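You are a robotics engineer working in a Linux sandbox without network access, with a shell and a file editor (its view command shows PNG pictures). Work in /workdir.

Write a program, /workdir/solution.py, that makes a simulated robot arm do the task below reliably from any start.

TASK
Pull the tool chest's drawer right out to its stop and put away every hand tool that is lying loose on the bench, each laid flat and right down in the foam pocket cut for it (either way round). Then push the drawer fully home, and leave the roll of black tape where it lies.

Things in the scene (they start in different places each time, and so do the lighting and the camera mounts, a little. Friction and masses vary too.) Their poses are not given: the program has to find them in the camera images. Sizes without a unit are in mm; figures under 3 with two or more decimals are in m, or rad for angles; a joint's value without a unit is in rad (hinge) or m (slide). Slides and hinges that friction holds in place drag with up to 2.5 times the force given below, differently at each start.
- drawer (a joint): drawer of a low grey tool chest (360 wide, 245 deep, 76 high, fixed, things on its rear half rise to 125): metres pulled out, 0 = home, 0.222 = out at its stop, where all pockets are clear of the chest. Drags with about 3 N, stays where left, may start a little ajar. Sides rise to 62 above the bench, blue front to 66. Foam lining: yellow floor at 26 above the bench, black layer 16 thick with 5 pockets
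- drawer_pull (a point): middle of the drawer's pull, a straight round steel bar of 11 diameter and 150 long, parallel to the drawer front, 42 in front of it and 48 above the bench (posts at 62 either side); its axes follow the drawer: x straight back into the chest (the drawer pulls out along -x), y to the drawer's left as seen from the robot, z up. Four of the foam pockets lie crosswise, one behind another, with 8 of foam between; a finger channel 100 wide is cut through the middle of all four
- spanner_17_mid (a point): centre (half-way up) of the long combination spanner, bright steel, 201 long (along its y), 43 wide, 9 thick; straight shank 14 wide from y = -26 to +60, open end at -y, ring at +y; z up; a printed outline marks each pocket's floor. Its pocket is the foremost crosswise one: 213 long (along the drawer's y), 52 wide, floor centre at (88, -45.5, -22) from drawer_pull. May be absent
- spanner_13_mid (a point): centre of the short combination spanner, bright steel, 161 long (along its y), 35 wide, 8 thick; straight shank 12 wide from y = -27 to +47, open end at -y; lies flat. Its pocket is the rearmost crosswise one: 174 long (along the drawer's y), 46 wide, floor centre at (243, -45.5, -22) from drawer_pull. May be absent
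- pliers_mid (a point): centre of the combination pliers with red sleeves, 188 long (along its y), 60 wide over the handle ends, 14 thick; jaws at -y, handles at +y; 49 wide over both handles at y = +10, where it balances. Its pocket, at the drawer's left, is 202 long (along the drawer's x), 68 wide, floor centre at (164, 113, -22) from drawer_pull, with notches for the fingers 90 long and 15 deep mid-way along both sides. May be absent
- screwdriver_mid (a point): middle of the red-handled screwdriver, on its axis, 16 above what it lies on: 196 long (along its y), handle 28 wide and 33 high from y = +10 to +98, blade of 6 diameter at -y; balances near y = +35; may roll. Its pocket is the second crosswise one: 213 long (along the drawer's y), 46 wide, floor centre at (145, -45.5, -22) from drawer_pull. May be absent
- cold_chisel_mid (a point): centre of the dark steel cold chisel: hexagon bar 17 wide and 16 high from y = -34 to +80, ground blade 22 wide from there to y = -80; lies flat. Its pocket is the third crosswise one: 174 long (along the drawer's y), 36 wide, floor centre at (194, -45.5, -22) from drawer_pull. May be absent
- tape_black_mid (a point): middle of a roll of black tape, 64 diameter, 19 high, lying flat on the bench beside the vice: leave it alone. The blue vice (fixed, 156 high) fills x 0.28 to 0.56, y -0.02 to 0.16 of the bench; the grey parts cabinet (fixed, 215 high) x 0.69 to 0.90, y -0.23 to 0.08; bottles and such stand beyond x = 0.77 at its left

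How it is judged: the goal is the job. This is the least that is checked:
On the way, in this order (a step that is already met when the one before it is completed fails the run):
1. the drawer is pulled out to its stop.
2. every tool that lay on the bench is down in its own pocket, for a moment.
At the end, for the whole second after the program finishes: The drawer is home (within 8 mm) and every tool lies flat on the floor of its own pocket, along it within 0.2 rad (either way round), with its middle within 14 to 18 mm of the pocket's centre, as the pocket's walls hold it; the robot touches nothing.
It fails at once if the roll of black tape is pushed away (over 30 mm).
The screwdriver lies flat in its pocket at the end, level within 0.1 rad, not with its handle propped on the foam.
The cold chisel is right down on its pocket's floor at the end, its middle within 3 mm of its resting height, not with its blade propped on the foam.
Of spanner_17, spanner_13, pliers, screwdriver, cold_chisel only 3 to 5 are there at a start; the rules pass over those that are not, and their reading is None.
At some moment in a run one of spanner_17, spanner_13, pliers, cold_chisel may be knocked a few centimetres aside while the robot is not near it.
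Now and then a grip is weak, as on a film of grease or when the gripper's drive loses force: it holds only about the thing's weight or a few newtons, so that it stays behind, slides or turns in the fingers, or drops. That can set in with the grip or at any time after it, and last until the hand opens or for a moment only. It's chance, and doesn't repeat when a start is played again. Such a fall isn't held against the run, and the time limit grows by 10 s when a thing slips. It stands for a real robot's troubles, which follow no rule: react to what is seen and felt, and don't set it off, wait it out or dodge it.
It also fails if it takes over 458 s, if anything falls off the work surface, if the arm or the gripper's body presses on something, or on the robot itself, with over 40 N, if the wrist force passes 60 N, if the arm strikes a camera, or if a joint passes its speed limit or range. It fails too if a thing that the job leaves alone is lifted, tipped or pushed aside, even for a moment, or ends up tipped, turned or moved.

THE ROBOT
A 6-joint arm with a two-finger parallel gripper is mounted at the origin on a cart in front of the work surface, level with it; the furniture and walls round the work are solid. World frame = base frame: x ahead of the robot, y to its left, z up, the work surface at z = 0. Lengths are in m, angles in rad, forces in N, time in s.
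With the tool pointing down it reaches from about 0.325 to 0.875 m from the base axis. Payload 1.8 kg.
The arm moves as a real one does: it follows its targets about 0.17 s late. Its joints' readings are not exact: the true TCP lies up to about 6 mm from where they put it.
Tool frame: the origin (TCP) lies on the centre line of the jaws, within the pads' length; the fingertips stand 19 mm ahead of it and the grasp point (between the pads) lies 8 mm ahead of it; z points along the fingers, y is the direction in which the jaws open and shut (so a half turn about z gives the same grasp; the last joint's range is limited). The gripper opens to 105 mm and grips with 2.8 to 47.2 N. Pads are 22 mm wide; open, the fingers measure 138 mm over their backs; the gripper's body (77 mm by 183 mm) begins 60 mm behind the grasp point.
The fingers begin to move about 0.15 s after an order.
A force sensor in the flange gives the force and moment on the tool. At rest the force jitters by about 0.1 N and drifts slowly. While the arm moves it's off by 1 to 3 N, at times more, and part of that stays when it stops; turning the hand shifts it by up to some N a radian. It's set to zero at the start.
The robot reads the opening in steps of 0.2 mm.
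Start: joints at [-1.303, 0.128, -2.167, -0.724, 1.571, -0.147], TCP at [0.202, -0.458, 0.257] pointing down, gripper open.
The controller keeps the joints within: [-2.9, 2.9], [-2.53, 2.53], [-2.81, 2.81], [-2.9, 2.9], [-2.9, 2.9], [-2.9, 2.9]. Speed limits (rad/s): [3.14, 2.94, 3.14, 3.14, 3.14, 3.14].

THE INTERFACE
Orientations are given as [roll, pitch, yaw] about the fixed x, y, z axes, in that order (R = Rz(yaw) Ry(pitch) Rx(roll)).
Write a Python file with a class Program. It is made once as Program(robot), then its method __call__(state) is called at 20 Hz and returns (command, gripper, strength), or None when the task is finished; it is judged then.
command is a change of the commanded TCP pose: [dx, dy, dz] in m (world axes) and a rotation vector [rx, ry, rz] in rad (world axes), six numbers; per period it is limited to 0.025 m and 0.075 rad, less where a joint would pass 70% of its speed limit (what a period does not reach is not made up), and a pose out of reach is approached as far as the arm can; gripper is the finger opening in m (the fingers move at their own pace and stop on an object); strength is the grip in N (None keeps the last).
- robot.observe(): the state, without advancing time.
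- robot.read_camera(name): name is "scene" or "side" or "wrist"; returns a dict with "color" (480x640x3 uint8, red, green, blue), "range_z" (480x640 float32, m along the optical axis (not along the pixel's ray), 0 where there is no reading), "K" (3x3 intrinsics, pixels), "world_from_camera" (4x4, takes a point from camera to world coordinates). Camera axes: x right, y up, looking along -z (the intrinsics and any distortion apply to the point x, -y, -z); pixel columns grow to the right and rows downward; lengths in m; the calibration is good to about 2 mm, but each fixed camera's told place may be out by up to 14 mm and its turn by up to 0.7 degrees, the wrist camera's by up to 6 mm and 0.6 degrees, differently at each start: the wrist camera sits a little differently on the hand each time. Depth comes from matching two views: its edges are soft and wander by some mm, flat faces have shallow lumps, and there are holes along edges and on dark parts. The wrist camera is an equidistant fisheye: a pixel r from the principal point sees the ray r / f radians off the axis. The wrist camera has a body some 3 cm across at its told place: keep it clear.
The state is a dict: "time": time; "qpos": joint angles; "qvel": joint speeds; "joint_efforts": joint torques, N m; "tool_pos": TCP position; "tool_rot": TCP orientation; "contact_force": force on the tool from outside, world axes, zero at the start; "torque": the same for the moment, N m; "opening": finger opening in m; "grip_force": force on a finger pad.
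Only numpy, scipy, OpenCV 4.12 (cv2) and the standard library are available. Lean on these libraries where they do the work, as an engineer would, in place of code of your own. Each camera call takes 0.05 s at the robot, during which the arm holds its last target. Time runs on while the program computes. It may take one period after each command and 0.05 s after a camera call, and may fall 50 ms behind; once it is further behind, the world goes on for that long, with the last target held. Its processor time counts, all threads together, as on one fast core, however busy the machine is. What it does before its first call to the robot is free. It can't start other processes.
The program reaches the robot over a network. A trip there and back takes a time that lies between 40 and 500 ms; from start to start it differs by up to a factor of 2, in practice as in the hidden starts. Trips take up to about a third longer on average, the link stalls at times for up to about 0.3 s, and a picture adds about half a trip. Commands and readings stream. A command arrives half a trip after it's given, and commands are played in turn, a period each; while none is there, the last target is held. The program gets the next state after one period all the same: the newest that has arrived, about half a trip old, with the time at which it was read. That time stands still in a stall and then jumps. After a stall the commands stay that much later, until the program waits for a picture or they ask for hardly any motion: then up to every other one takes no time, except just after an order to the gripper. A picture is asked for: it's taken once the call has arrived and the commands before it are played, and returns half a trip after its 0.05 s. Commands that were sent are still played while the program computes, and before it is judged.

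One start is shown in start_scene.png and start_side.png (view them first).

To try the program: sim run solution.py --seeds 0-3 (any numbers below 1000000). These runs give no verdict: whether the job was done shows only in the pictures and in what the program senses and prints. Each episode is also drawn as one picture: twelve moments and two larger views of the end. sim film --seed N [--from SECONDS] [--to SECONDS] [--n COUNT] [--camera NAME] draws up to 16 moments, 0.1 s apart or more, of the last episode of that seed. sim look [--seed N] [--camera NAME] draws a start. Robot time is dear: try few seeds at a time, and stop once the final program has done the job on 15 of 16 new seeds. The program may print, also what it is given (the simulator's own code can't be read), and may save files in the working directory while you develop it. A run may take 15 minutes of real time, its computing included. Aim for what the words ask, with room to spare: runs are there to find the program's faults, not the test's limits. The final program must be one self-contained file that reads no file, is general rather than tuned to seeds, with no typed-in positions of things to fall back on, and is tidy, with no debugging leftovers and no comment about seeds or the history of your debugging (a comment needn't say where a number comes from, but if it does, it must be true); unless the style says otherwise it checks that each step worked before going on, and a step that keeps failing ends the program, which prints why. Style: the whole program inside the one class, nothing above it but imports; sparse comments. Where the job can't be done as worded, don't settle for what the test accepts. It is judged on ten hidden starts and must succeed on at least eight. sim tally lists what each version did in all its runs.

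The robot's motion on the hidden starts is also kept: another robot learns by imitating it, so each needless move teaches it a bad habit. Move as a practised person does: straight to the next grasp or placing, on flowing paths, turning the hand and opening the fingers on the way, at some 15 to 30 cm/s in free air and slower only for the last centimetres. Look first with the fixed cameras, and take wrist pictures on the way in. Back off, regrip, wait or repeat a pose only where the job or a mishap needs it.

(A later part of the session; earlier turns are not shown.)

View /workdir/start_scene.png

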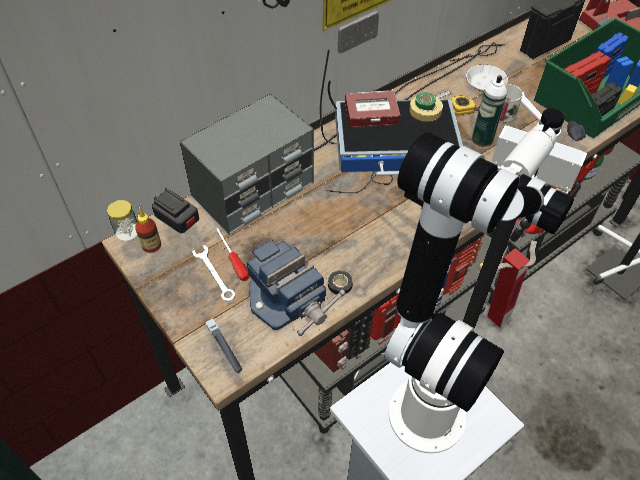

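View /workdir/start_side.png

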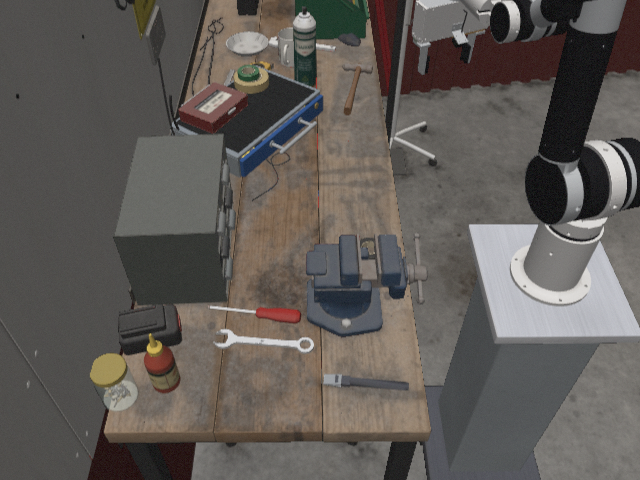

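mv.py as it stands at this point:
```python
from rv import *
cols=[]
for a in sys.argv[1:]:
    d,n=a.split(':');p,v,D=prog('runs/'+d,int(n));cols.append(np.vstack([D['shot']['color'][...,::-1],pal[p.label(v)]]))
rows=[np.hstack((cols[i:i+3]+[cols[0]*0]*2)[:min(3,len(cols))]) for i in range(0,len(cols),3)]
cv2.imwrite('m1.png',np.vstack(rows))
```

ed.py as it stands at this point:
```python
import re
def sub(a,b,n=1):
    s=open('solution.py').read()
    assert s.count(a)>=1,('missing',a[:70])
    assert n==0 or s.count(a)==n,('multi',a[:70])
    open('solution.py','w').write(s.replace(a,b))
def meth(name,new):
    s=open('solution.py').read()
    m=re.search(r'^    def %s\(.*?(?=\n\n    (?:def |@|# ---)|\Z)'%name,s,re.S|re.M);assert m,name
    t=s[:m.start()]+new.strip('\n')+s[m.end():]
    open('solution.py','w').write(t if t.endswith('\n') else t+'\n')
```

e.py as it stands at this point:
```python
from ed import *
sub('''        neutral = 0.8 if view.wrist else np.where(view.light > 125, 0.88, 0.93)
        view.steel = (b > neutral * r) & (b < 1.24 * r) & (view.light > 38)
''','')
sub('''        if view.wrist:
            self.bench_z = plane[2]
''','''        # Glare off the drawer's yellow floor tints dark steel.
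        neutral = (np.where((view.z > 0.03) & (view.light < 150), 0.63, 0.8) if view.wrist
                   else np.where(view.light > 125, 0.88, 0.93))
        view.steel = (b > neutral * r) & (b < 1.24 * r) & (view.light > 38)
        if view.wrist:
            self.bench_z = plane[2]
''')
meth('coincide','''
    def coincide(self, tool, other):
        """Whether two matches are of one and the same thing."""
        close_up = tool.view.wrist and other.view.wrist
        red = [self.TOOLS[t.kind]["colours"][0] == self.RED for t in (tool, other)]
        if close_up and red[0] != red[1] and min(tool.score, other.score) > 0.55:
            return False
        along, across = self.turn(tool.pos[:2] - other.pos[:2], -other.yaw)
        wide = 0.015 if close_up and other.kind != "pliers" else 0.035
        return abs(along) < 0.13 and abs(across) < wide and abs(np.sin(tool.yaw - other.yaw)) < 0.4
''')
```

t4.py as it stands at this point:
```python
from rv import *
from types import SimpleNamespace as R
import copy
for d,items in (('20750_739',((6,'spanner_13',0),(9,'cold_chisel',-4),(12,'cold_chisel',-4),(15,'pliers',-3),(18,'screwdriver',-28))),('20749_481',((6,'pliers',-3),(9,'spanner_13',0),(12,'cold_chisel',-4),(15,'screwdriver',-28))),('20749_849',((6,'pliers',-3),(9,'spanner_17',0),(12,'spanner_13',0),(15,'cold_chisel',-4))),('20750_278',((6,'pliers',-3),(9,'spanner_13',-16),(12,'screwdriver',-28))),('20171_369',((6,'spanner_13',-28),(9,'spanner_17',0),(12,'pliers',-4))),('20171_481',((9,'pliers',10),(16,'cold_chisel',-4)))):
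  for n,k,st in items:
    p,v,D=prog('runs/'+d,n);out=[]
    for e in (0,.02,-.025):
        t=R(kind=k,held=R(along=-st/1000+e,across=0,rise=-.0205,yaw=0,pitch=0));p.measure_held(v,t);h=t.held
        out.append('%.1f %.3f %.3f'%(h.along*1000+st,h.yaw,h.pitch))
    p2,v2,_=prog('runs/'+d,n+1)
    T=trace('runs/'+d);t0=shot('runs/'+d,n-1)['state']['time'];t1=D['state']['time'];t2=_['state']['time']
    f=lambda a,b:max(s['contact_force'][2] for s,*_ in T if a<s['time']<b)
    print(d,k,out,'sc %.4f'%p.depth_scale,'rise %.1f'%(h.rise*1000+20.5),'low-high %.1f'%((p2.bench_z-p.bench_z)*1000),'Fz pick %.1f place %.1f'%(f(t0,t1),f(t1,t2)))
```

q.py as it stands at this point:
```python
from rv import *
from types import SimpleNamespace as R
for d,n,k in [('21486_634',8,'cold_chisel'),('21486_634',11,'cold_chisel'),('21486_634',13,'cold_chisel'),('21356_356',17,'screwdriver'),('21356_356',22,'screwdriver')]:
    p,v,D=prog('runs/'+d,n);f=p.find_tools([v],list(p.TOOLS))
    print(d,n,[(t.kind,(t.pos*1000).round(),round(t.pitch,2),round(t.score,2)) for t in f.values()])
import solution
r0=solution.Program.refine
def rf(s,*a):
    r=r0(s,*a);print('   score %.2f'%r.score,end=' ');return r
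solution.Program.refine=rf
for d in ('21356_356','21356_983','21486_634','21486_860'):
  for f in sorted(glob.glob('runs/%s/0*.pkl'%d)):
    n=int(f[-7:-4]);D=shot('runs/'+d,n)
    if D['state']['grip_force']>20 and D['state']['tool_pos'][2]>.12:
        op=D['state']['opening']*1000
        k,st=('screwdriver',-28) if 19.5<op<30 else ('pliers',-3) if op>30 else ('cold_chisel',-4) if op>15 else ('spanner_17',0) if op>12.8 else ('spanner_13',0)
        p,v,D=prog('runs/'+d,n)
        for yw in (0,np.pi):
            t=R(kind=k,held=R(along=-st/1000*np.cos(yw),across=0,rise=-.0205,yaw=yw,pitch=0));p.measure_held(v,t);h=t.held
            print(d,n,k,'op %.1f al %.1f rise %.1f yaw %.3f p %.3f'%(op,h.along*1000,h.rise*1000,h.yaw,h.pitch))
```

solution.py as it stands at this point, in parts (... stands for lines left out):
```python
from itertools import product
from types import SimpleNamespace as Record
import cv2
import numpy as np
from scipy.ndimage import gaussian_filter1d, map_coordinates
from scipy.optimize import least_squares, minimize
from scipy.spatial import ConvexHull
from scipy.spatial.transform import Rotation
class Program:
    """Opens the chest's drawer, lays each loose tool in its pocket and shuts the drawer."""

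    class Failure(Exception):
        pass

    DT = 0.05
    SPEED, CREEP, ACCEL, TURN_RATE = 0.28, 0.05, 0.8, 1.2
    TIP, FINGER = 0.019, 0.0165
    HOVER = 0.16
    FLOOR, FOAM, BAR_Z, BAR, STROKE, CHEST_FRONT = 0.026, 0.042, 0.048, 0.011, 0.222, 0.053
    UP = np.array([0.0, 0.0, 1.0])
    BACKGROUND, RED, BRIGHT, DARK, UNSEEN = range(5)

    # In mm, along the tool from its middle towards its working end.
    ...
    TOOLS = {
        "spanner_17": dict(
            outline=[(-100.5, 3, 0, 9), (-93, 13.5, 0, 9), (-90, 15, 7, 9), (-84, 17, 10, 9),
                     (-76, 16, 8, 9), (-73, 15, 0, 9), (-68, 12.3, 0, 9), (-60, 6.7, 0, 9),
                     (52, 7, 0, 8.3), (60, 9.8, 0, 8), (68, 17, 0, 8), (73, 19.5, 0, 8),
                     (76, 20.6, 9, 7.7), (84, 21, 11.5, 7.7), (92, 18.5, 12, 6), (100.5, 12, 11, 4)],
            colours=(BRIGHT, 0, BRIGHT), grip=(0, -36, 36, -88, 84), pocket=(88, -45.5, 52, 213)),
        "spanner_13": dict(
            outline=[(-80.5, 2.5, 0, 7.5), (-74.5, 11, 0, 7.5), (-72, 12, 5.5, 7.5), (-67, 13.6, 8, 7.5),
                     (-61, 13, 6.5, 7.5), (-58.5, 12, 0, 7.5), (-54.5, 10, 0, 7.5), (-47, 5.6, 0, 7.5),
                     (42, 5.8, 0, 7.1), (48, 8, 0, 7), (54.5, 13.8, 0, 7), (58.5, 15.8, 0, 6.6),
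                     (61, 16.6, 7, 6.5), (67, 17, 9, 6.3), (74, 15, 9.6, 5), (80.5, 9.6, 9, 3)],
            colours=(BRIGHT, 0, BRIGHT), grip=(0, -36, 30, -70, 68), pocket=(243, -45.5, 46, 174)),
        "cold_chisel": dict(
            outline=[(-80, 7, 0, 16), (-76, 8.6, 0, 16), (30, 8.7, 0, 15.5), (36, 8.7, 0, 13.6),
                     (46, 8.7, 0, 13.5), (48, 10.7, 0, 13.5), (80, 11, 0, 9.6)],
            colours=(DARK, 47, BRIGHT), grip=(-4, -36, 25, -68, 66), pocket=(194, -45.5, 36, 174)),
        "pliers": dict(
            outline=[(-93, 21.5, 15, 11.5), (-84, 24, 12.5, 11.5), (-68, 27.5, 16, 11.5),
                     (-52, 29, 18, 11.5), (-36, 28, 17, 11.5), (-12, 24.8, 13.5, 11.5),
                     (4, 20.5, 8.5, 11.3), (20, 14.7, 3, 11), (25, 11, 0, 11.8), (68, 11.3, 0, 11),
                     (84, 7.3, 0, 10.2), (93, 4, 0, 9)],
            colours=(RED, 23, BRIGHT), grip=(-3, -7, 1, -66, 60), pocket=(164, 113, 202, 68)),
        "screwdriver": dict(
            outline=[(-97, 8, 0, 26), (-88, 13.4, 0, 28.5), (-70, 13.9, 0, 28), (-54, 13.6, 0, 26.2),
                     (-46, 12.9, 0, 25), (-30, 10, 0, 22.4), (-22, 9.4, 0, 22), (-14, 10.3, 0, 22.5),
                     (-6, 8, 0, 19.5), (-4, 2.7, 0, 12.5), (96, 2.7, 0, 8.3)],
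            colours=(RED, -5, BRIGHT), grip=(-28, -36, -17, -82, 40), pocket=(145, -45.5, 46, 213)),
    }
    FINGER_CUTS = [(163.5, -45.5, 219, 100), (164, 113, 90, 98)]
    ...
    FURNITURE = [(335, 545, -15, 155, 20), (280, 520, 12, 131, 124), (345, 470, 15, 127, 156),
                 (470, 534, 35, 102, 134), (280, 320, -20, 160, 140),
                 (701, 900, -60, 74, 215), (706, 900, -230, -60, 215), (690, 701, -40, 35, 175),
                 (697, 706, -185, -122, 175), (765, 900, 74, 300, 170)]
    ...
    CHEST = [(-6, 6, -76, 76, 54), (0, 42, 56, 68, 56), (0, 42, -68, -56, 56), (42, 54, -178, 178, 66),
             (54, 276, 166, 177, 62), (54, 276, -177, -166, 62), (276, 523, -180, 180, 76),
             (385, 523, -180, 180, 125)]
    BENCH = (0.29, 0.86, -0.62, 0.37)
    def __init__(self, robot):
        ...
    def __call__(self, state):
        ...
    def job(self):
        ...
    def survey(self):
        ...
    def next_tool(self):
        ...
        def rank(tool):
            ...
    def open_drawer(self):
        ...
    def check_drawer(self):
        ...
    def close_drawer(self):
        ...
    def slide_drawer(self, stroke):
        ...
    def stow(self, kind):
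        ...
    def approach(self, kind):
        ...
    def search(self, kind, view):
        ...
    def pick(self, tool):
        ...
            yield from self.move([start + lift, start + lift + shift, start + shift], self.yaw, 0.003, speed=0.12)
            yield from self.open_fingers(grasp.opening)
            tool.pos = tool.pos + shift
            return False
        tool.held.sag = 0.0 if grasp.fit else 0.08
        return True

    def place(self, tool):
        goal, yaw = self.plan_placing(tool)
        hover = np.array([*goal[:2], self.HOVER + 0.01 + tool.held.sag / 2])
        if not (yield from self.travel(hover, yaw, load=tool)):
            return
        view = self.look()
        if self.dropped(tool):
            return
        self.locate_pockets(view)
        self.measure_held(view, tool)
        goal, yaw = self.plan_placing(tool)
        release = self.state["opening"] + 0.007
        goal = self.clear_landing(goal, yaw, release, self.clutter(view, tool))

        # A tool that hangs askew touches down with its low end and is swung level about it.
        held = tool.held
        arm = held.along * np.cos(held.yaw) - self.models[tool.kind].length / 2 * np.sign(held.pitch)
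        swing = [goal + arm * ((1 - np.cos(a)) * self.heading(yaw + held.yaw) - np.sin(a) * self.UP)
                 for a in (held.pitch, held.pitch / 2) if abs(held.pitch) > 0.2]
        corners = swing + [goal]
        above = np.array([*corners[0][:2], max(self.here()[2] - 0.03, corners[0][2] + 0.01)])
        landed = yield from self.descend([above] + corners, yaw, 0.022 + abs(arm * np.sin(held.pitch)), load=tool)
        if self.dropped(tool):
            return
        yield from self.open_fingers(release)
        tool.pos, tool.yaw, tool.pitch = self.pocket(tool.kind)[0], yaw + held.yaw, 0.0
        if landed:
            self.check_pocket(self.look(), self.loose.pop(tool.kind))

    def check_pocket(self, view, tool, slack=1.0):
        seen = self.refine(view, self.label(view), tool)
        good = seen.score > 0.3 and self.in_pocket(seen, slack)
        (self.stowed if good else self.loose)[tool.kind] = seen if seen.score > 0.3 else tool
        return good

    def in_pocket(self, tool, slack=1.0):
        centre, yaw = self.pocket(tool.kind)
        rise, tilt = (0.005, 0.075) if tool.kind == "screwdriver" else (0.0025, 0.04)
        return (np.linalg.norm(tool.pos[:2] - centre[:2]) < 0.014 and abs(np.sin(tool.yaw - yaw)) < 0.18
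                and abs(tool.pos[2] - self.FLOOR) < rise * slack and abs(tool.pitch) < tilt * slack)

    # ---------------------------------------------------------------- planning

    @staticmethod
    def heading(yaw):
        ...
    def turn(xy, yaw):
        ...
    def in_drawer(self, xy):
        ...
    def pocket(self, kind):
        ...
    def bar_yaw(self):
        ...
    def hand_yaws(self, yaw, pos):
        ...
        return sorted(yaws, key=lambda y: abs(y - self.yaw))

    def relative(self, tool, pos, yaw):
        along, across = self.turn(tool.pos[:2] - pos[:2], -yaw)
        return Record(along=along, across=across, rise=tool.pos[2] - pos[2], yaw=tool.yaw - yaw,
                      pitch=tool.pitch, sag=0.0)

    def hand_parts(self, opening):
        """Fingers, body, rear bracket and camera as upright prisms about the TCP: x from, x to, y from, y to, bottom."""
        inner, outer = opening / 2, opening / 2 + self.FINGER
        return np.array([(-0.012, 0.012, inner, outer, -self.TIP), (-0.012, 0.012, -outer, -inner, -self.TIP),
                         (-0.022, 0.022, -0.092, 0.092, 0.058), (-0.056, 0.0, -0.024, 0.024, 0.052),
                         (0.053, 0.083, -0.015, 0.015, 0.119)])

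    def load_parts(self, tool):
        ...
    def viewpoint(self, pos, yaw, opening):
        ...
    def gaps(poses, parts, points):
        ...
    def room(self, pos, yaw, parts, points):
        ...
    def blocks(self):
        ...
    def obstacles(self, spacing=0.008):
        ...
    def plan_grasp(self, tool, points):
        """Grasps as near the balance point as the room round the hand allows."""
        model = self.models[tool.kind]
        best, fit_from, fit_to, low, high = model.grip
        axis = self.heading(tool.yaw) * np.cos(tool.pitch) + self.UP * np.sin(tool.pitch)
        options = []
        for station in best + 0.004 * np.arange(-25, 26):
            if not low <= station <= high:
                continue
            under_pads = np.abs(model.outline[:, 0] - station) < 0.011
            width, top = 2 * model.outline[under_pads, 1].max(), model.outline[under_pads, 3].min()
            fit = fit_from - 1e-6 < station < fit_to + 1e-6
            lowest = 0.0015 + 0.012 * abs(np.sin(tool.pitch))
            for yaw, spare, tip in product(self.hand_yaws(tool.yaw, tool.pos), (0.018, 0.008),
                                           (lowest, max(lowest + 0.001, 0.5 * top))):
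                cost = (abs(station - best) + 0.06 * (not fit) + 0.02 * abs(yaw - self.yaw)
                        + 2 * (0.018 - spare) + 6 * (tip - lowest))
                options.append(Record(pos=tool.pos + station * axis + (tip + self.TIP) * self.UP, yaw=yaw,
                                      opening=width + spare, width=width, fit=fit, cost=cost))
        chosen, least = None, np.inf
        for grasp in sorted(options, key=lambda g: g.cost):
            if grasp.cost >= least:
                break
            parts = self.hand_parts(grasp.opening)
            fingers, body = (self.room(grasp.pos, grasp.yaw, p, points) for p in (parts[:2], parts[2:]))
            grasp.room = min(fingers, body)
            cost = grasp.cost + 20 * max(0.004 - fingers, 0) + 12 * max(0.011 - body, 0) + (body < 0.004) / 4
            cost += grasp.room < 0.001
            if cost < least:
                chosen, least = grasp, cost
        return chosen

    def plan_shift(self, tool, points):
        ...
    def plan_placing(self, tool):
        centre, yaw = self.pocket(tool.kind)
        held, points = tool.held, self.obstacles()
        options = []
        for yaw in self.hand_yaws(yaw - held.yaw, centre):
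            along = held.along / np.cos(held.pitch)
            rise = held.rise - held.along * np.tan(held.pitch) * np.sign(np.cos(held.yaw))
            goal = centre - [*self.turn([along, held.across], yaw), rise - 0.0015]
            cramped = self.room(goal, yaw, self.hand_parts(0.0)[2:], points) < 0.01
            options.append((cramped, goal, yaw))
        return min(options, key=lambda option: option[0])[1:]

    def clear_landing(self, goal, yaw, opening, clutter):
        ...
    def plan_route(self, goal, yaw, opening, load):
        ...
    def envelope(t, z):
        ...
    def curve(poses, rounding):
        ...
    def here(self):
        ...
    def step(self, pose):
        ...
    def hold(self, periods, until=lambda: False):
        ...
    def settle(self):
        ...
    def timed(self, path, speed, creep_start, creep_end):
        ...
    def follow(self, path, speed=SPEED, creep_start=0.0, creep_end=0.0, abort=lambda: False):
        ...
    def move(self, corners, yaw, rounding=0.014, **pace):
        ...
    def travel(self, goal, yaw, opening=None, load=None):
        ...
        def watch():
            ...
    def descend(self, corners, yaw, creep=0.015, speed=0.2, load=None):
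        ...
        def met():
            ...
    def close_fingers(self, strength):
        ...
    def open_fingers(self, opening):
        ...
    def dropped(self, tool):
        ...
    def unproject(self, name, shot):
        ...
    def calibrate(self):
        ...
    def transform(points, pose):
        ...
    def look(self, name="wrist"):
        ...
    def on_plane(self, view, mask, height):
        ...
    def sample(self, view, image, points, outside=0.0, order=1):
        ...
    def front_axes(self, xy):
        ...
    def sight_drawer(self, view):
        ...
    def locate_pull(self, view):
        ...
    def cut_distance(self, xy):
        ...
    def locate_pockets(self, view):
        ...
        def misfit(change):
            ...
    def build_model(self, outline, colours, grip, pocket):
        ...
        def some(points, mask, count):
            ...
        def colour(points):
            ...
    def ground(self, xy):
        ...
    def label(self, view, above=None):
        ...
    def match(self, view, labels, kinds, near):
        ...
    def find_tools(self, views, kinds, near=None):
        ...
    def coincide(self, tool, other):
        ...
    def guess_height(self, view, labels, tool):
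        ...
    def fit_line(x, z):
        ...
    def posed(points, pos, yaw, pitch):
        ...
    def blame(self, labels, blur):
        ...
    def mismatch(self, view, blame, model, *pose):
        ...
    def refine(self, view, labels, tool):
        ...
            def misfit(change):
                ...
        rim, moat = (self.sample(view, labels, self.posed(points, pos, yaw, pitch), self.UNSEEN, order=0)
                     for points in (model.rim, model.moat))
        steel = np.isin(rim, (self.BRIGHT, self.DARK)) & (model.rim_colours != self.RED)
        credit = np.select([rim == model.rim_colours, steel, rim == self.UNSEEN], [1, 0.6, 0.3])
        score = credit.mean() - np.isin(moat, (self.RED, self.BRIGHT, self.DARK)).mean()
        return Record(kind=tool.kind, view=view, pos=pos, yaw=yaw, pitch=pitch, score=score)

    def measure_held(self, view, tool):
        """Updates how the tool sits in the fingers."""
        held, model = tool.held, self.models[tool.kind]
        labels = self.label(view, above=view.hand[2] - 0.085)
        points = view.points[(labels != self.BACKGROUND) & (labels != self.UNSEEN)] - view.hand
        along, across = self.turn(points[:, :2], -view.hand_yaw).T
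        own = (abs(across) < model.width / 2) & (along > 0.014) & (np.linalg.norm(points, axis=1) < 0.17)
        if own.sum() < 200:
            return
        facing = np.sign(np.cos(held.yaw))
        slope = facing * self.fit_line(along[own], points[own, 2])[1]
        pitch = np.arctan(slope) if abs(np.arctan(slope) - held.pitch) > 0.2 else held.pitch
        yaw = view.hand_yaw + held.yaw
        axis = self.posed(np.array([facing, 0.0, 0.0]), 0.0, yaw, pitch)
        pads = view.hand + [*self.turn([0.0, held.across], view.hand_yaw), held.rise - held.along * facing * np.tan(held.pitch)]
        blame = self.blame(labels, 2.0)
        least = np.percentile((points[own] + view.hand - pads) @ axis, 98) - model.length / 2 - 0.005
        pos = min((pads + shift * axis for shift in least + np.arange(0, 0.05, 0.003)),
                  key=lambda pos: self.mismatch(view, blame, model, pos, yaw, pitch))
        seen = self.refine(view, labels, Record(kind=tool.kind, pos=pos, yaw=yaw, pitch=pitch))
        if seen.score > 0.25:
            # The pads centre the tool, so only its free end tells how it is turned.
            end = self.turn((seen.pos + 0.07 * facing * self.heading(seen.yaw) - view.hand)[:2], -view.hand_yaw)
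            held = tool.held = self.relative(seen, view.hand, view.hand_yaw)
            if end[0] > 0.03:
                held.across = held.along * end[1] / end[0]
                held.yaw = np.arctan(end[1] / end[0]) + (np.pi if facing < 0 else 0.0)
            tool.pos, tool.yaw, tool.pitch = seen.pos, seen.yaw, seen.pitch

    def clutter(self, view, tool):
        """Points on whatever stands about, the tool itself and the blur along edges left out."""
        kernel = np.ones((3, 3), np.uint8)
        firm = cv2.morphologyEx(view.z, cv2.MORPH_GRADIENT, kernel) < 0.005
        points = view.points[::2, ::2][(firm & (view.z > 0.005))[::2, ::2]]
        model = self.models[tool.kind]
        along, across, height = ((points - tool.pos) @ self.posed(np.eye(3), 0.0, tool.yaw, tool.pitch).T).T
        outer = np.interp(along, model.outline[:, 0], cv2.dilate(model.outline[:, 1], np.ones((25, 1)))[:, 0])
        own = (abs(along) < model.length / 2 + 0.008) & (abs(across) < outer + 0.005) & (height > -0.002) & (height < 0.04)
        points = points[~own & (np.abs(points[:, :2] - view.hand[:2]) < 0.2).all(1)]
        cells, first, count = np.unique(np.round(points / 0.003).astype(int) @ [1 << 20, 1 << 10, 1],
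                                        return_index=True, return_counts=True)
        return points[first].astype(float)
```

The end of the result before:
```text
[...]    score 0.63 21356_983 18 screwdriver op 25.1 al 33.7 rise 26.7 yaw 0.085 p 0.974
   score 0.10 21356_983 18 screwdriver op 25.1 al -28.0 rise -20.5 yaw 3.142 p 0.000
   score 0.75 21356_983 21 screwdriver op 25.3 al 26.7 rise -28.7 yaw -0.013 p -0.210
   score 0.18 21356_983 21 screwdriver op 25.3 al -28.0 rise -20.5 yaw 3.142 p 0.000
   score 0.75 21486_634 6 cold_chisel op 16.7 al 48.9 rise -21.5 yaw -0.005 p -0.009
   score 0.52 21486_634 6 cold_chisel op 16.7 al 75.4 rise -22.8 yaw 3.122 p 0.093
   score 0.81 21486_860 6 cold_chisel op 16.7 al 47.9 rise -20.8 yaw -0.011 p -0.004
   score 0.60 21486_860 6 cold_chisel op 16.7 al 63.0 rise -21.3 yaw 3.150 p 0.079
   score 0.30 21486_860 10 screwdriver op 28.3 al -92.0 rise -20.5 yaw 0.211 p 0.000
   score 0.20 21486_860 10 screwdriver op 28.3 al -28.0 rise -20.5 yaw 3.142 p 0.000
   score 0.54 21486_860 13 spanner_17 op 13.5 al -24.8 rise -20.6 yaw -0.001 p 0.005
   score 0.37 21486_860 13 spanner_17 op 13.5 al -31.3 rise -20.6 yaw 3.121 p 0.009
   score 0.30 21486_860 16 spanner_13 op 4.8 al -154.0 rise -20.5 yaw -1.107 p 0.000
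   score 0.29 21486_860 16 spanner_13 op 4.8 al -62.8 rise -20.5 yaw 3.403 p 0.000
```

```bash
cd /workdir && python3 mv.py 21356_983:12 21356_983:15 21356_983:18 21486_860:10 21486_860:16 21356_983:21
```

View /workdir/m1.png

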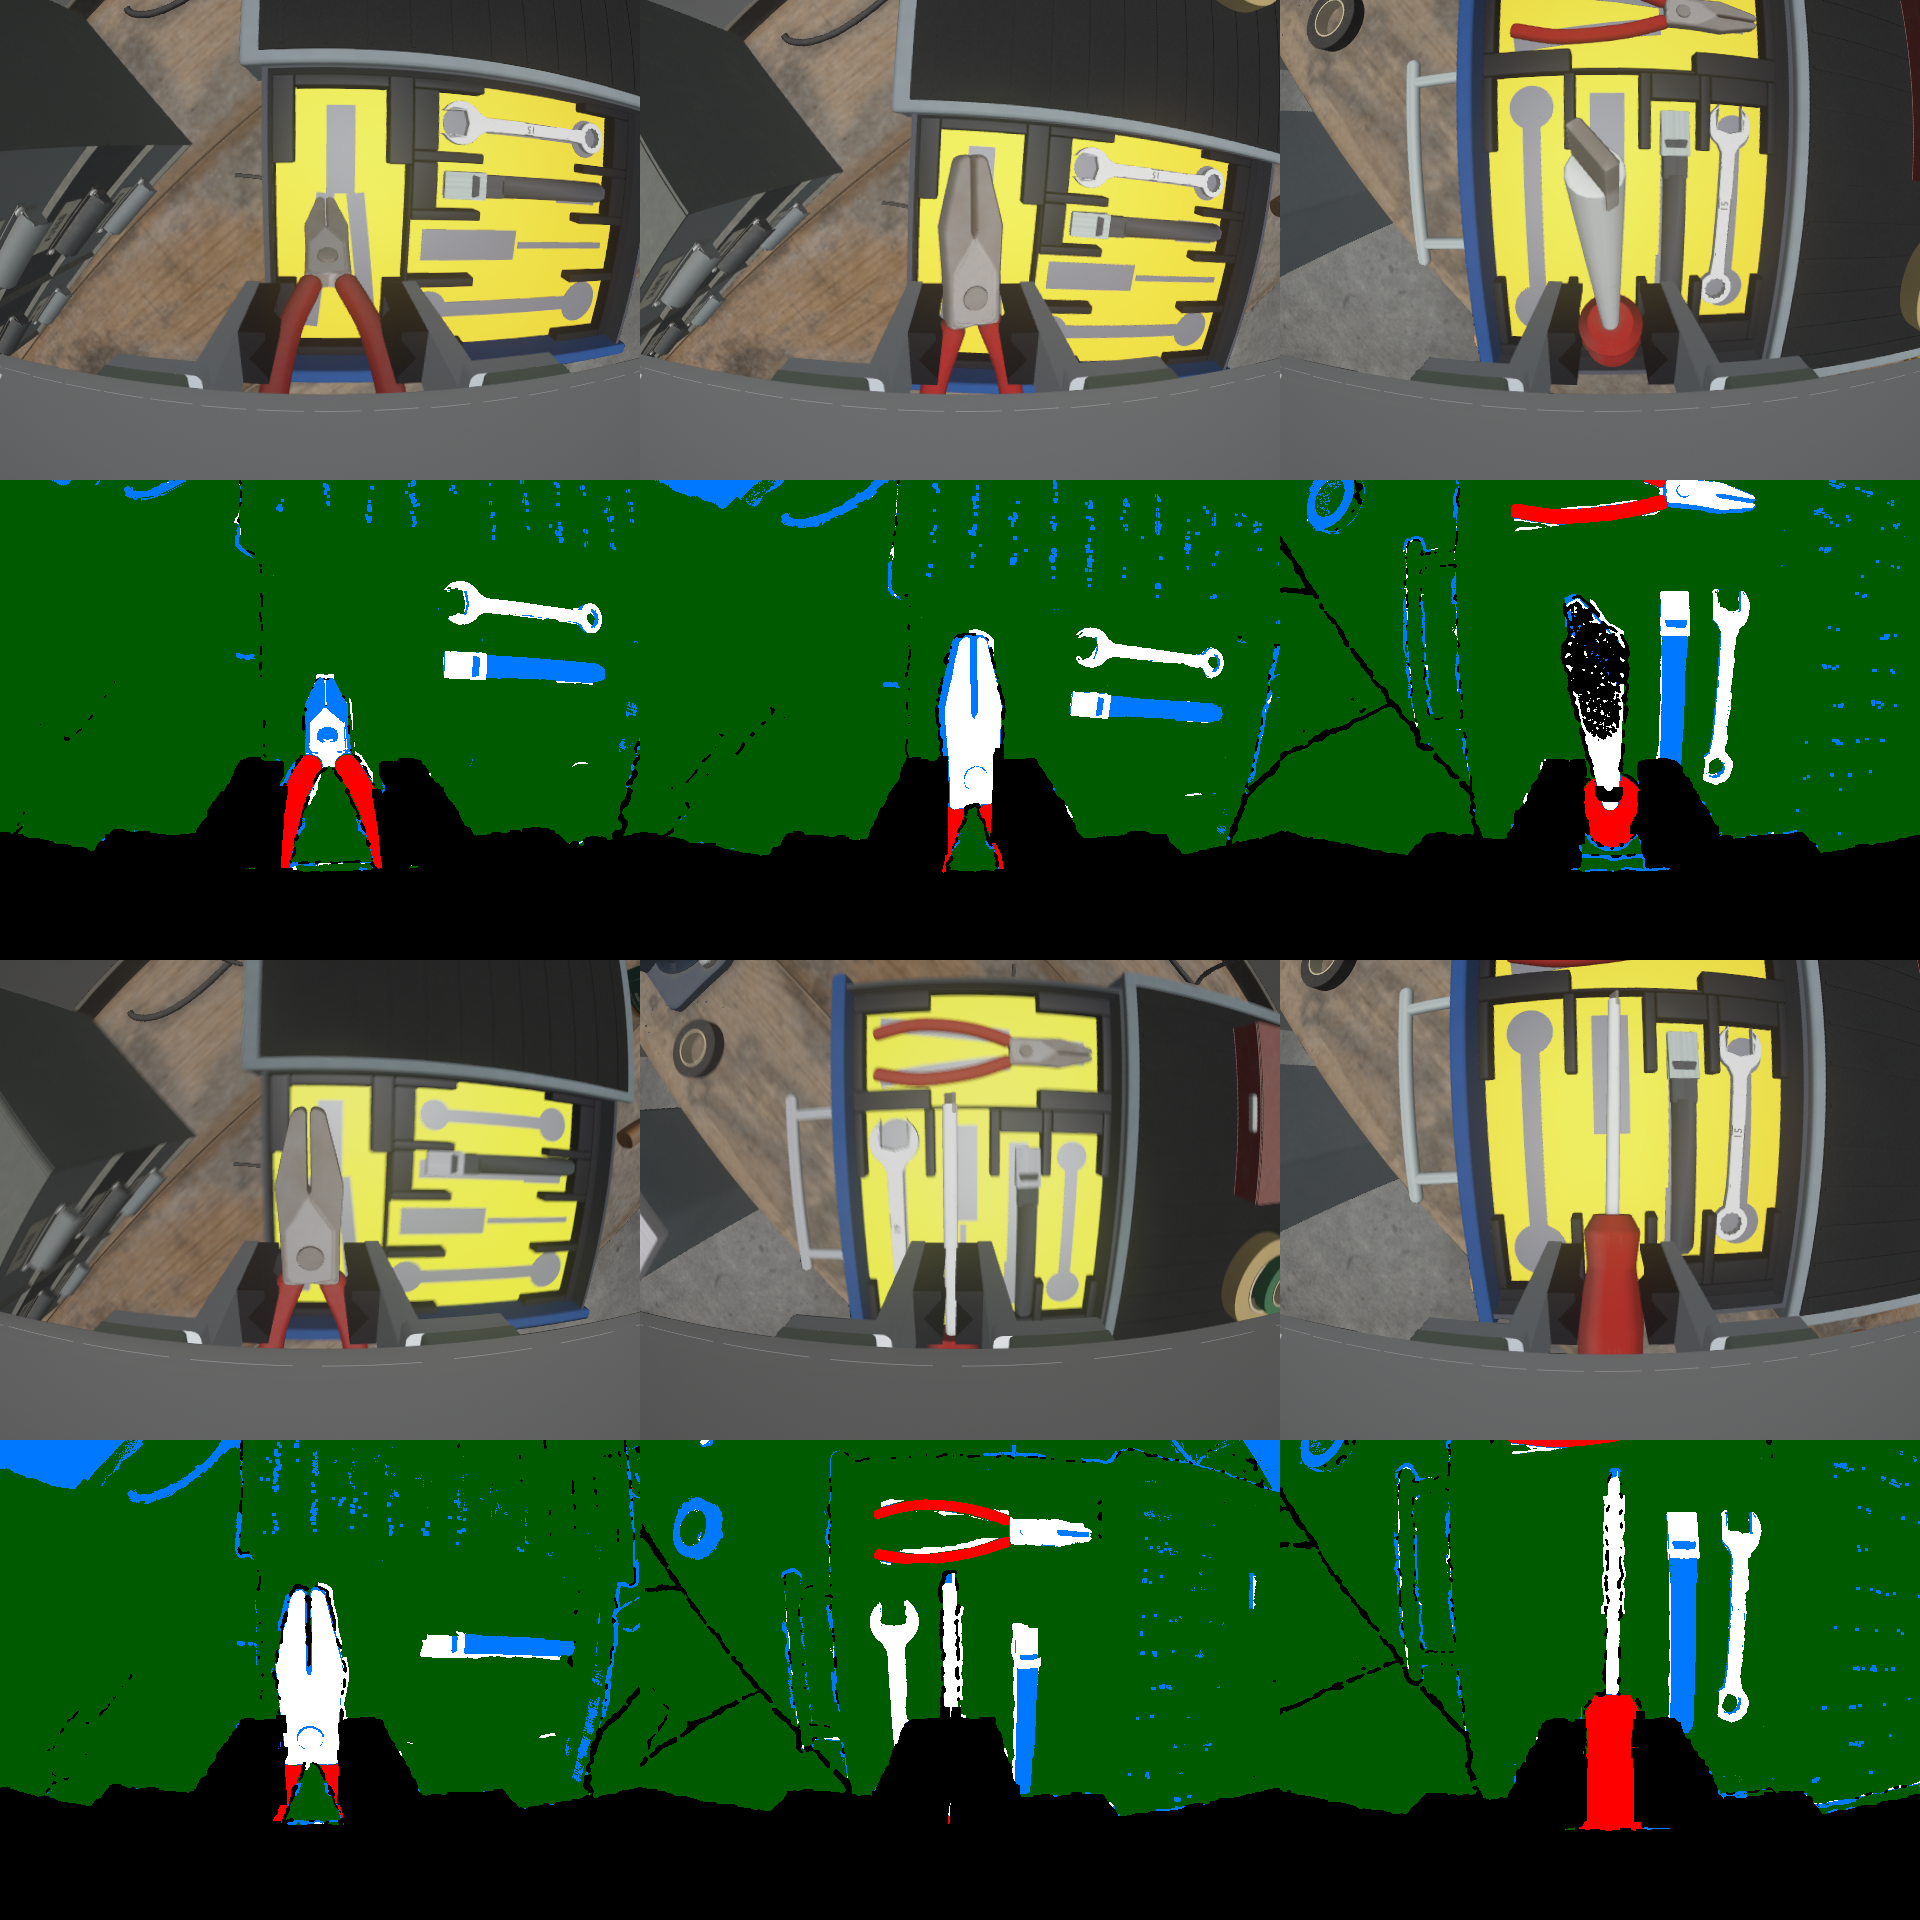

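```bash
cd /workdir && cat > e.py <<'E'
from ed import *
meth('measure_held','''
    def measure_held(self, view, tool):
        """Updates how the tool sits in the fingers."""
        along, rise = self.levelled(tool.held)
        facing, yaw = np.sign(np.cos(tool.held.yaw)), view.hand_yaw + tool.held.yaw
        pads = view.hand + [*self.turn([0.0, tool.held.across], view.hand_yaw), rise]
        seen = self.fit_held(view, tool, pads, yaw, facing)
        held = seen and self.relative(seen, view.hand, view.hand_yaw)
        if held and seen.score > 0.25 and abs(self.levelled(held)[0] - along) < 0.05:
            # The pads centre the tool, so only its free end tells how it is turned.
            end = self.turn((seen.pos + 0.07 * facing * self.heading(seen.yaw) - view.hand)[:2], -view.hand_yaw)
            if end[0] > 0.03:
                held.across = held.along * end[1] / end[0]
                held.yaw = np.arctan(end[1] / end[0]) + (np.pi if facing < 0 else 0.0)
        else:
            # An end that has swung up at the camera is too near to be measured.
            pitch = 1.1 * facing
            offset = np.array([along * facing, 0.0, rise - self.PIVOT])
            seen = Record(pos=self.posed(offset, view.hand + self.PIVOT * self.UP, yaw, pitch), yaw=yaw, pitch=pitch)
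            held = self.relative(seen, view.hand, view.hand_yaw)
        tool.held, tool.pos, tool.yaw, tool.pitch = held, seen.pos, seen.yaw, seen.pitch

    def fit_held(self, view, tool, pads, yaw, facing):
        model = self.models[tool.kind]
        labels = self.label(view, above=view.hand[2] - 0.085)
        points = view.points[(labels != self.BACKGROUND) & (labels != self.UNSEEN)] - view.hand
        along, across = self.turn(points[:, :2], -view.hand_yaw).T
        own = (abs(across) < model.width / 2) & (along > 0.014) & (np.linalg.norm(points, axis=1) < 0.17)
        if own.sum() < 200:
            return None
        pitch = np.arctan(facing * self.fit_line(along[own], points[own, 2])[1])
        if abs(pitch - tool.held.pitch) < 0.2:
            pitch = tool.held.pitch
        axis = self.posed(np.array([facing, 0.0, 0.0]), 0.0, yaw, pitch)
        blame = self.blame(labels, 2.0)
        least = np.percentile((points[own] + view.hand - pads) @ axis, 98) - model.length / 2 - 0.005
        pos = min((pads + shift * axis for shift in least + np.arange(0, 0.05, 0.003)),
                  key=lambda pos: self.mismatch(view, blame, model, pos, yaw, pitch))
        return self.refine(view, labels, Record(kind=tool.kind, pos=pos, yaw=yaw, pitch=pitch))
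''')
sub('''    def hand_parts(self, opening):''','''    def levelled(self, held):
        """How far ahead of and above the TCP the held tool will be once it has pivoted level in the pads."""
        along, rise = self.turn([held.along, held.rise - self.PIVOT], -held.pitch * np.sign(np.cos(held.yaw)))
        return along, rise + self.PIVOT

    def hand_parts(self, opening):''')
sub("TIP, FINGER = 0.019, 0.0165","TIP, FINGER, PIVOT = 0.019, 0.0165, -0.012")
sub('''        options = []
        for yaw in self.hand_yaws(yaw - held.yaw, centre):
            along = held.along / np.cos(held.pitch)
            rise = held.rise - held.along * np.tan(held.pitch) * np.sign(np.cos(held.yaw))
''','''        along, rise = self.levelled(held)
        options = []
        for yaw in self.hand_yaws(yaw - held.yaw, centre):
''')
meth('place','''
    def place(self, tool):
        goal, yaw = self.plan_placing(tool)
        hover = np.array([*goal[:2], self.HOVER + 0.01 + tool.held.sag / 2])
        if not (yield from self.travel(hover, yaw, load=tool)):
            return
        view = self.look()
        if self.dropped(tool):
            return
        self.locate_pockets(view)
        self.measure_held(view, tool)
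        goal, yaw = self.plan_placing(tool)
        release = self.state["opening"] + 0.007
        goal = self.clear_landing(goal, yaw, release, self.clutter(view, tool))
        landed = yield from self.lay_down(tool, goal, yaw)
        if self.dropped(tool):
            return
        yield from self.open_fingers(release)
        tool.pos, tool.yaw, tool.pitch = self.pocket(tool.kind)[0], yaw + tool.held.yaw, 0.0
        if landed and not self.check_pocket(self.look(), self.loose.pop(tool.kind)):
            # It may still be settling.
            yield from self.hold(6)
            self.check_pocket(self.look(), self.loose.pop(tool.kind))

    def lay_down(self, tool, goal, yaw):
        """A tool that hangs askew touches down with its low end and is swung level about it in a light grip."""
        held = tool.held
        arm = self.levelled(held)[0] * np.cos(held.yaw) - self.models[tool.kind].length / 2 * np.sign(held.pitch)
        arc = [goal + arm * ((1 - np.cos(a)) * self.heading(yaw + held.yaw) - np.sin(a) * self.UP)
               for a in np.linspace(held.pitch, 0, 5)]
        askew = abs(held.pitch) > 0.2
        touch = arc[0] if askew else goal
        above = np.array([*touch[:2], max(self.here()[2] - 0.03, touch[2] + 0.01)])
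        landed = yield from self.descend([above, touch], yaw, 0.022, load=tool)
        if landed and askew:
            self.strength = 12.0
            landed = yield from self.descend(arc[1:], yaw, speed=self.CREEP, load=tool)
        return landed
''')
E
python3 e.py; sed -i 's/for yw in (0,np.pi)/for yw in (0,)/' q.py; python3 q.py | tail -22; python3 t4.py
```

```text
21486_634 8 [('cold_chisel', array([ 516., -451.,   26.]), np.float32(0.01), np.float64(0.81))]
21486_634 11 [('cold_chisel', array([ 517., -451.,   26.]), np.float32(0.01), np.float64(0.67))]
21486_634 13 [('cold_chisel', array([ 518., -451.,   26.]), np.float32(0.01), np.float64(0.75)), ('pliers', array([643., 102.,  -2.]), np.float32(0.0), np.float64(0.51))]
21356_356 17 [('spanner_13', array([ 537., -455.,   26.]), np.float32(0.01), np.float64(0.9)), ('spanner_17', array([ 417., -354.,   26.]), np.float32(0.01), np.float64(0.76)), ('cold_chisel', array([ 500., -423.,   26.]), np.float32(0.01), np.float64(0.6)), ('screwdriver', array([ 558., -327.,   43.]), np.float32(0.02), np.float64(0.51))]
21356_356 22 [('spanner_17', array([ 418., -356.,   26.]), np.float32(0.01), np.float64(0.89)), ('spanner_13', array([ 538., -456.,   26.]), np.float32(0.01), np.float64(0.88)), ('screwdriver', array([ 560., -328.,   42.]), np.float32(-0.0), np.float64(0.68)), ('cold_chisel', array([ 501., -425.,   26.]), np.float32(0.01), np.float64(0.67))]
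   score 0.61 21356_356 6 cold_chisel op 16.7 al 3.7 rise -20.4 yaw -0.005 p -0.002
   score 0.55 21356_356 9 spanner_13 op 10.5 al 0.1 rise -20.6 yaw -0.003 p 0.000
   score 0.61 21356_356 12 spanner_17 op 13.7 al 1.2 rise -20.5 yaw -0.002 p -0.001
   score 0.30 21356_356 15 screwdriver op 25.1 al 20.3 rise 9.1 yaw 0.000 p 1.100
   score 0.63 21356_983 6 cold_chisel op 16.7 al 2.5 rise -21.2 yaw -0.008 p -0.002
   score 0.55 21356_983 9 spanner_13 op 10.5 al -0.4 rise -20.7 yaw -0.010 p -0.003
   score 0.28 21356_983 12 pliers op 44.8 al -18.6 rise -15.3 yaw 0.060 p -1.132
   score 0.30 21356_983 15 screwdriver op 24.7 al 20.3 rise 9.1 yaw 0.000 p 1.100
   score 0.63 21356_983 18 screwdriver op 25.1 al 33.7 rise 26.7 yaw 0.085 p 0.974
   score 0.75 21356_983 21 screwdriver op 25.3 al 26.7 rise -28.7 yaw -0.013 p -0.210
   score 0.75 21486_634 6 cold_chisel op 16.7 al 48.9 rise -21.5 yaw -0.005 p -0.009
   score 0.81 21486_860 6 cold_chisel op 16.7 al 47.9 rise -20.8 yaw -0.011 p -0.004
   score 0.30 21486_860 10 screwdriver op 28.3 al 20.3 rise 9.1 yaw 0.000 p 1.100
   score 0.54 21486_860 13 spanner_17 op 13.5 al -24.8 rise -20.6 yaw -0.001 p 0.005
   score 0.30 21486_860 16 spanner_13 op 4.8 al 7.6 rise -15.9 yaw 0.000 p 1.100
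20750_739 spanner_13 ['-0.2 -0.001 0.000', '-0.2 -0.001 0.000', '-0.2 -0.001 0.000'] sc 0.9948 rise 1.4 low-high -0.2 Fz pick 2.1 place 0.4
20750_739 cold_chisel ['-2.3 -0.004 -0.004', '-2.3 -0.004 -0.004', '-2.3 -0.004 -0.004'] sc 0.9948 rise 1.2 low-high -0.2 Fz pick 1.7 place 5.7
20750_739 cold_chisel ['-1.4 -0.001 -0.113', '-1.4 -0.001 -0.113', '-1.4 -0.001 -0.113'] sc 0.9948 rise 0.6 low-high -0.1 Fz pick 2.6 place 5.5
20750_739 pliers ['1.4 0.001 -0.022', '1.4 0.001 -0.022', '1.4 0.001 -0.022'] sc 0.9948 rise 1.2 low-high -0.2 Fz pick 1.1 place -0.6
20750_739 screwdriver ['2.3 0.009 0.008', '2.3 0.009 0.008', '2.3 0.009 0.008'] sc 0.9948 rise 1.3 low-high -0.2 Fz pick 1.3 place 0.7
20749_481 pliers ['-2.0 0.004 -0.022', '-2.0 0.004 -0.022', '-2.0 0.004 -0.022'] sc 1.0024 rise 0.1 low-high 0.1 Fz pick 1.0 place -1.1
20749_481 spanner_13 ['-0.1 -0.007 -0.004', '-0.1 -0.007 -0.004', '-0.1 -0.007 -0.004'] sc 1.0024 rise 0.4 low-high 0.0 Fz pick 1.0 place 0.4
20749_481 cold_chisel ['0.0 -0.004 -0.005', '0.0 -0.004 -0.005', '0.0 -0.004 -0.005'] sc 1.0024 rise 0.2 low-high 0.0 Fz pick 0.7 place -0.6
20749_481 screwdriver ['-4.9 -0.011 0.004', '-4.9 -0.011 0.004', '-4.9 -0.011 0.004'] sc 1.0024 rise -0.0 low-high 0.0 Fz pick 0.7 place 1.2
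20749_849 pliers ['0.6 0.009 -0.027', '0.6 0.009 -0.027', '0.6 0.009 -0.027'] sc 1.0088 rise -1.4 low-high -0.2 Fz pick 1.2 place -1.0
20749_849 spanner_17 ['-0.8 -0.001 0.000', '-0.8 -0.001 0.000', '-0.8 -0.001 0.000'] sc 1.0088 rise -0.9 low-high -0.1 Fz pick 1.0 place -0.5
20749_849 spanner_13 ['1.2 0.003 -0.004', '1.2 0.003 -0.004', '1.2 0.003 -0.004'] sc 1.0088 rise -1.2 low-high -0.2 Fz pick 1.1 place 0.3
20749_849 cold_chisel ['-0.1 0.002 -0.001', '-0.1 0.002 -0.001', '-0.1 0.002 -0.001'] sc 1.0088 rise -1.0 low-high -0.2 Fz pick 1.2 place -0.8
20750_278 pliers ['0.5 0.005 -0.008', '0.5 0.005 -0.008', '0.5 0.005 -0.008'] sc 0.9940 rise 1.7 low-high 0.0 Fz pick 1.3 place -0.4
20750_278 spanner_13 ['0.0 -0.001 -0.004', '0.0 -0.001 -0.004', '0.0 -0.001 -0.004'] sc 0.9940 rise 1.8 low-high -0.1 Fz pick 0.8 place 1.0
20750_278 screwdriver ['1.5 0.002 0.007', '1.5 0.002 0.007', '1.5 0.002 0.007'] sc 0.9940 rise 2.1 low-high 0.0 Fz pick 1.3 place 1.4
20171_369 spanner_13 ['-0.4 -0.006 -0.006', '-0.4 -0.006 -0.006', '-0.4 -0.006 -0.006'] sc 0.9926 rise 1.8 low-high -0.3 Fz pick 2.1 place 1.1
20171_369 spanner_17 ['-0.5 -0.002 -0.001', '-0.5 -0.002 -0.001', '-0.5 -0.002 -0.001'] sc 0.9926 rise 2.0 low-high -0.2 Fz pick 2.5 place -0.3
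20171_369 pliers ['2.6 -0.027 -0.023', '2.6 -0.027 -0.023', '2.6 -0.027 -0.023'] sc 0.9926 rise 2.0 low-high -0.2 Fz pick 1.3 place -0.5
20171_481 pliers ['0.7 -0.018 0.517', '0.7 -0.018 0.517', '0.7 -0.018 0.517'] sc 1.0024 rise -1.1 low-high 0.1 Fz pick 1.1 place -1.0
20171_481 cold_chisel ['3.0 -0.008 -0.005', '3.0 -0.008 -0.005', '3.0 -0.008 -0.005'] sc 1.0024 rise 0.1 low-high 0.0 Fz pick 0.9 place -0.4
```

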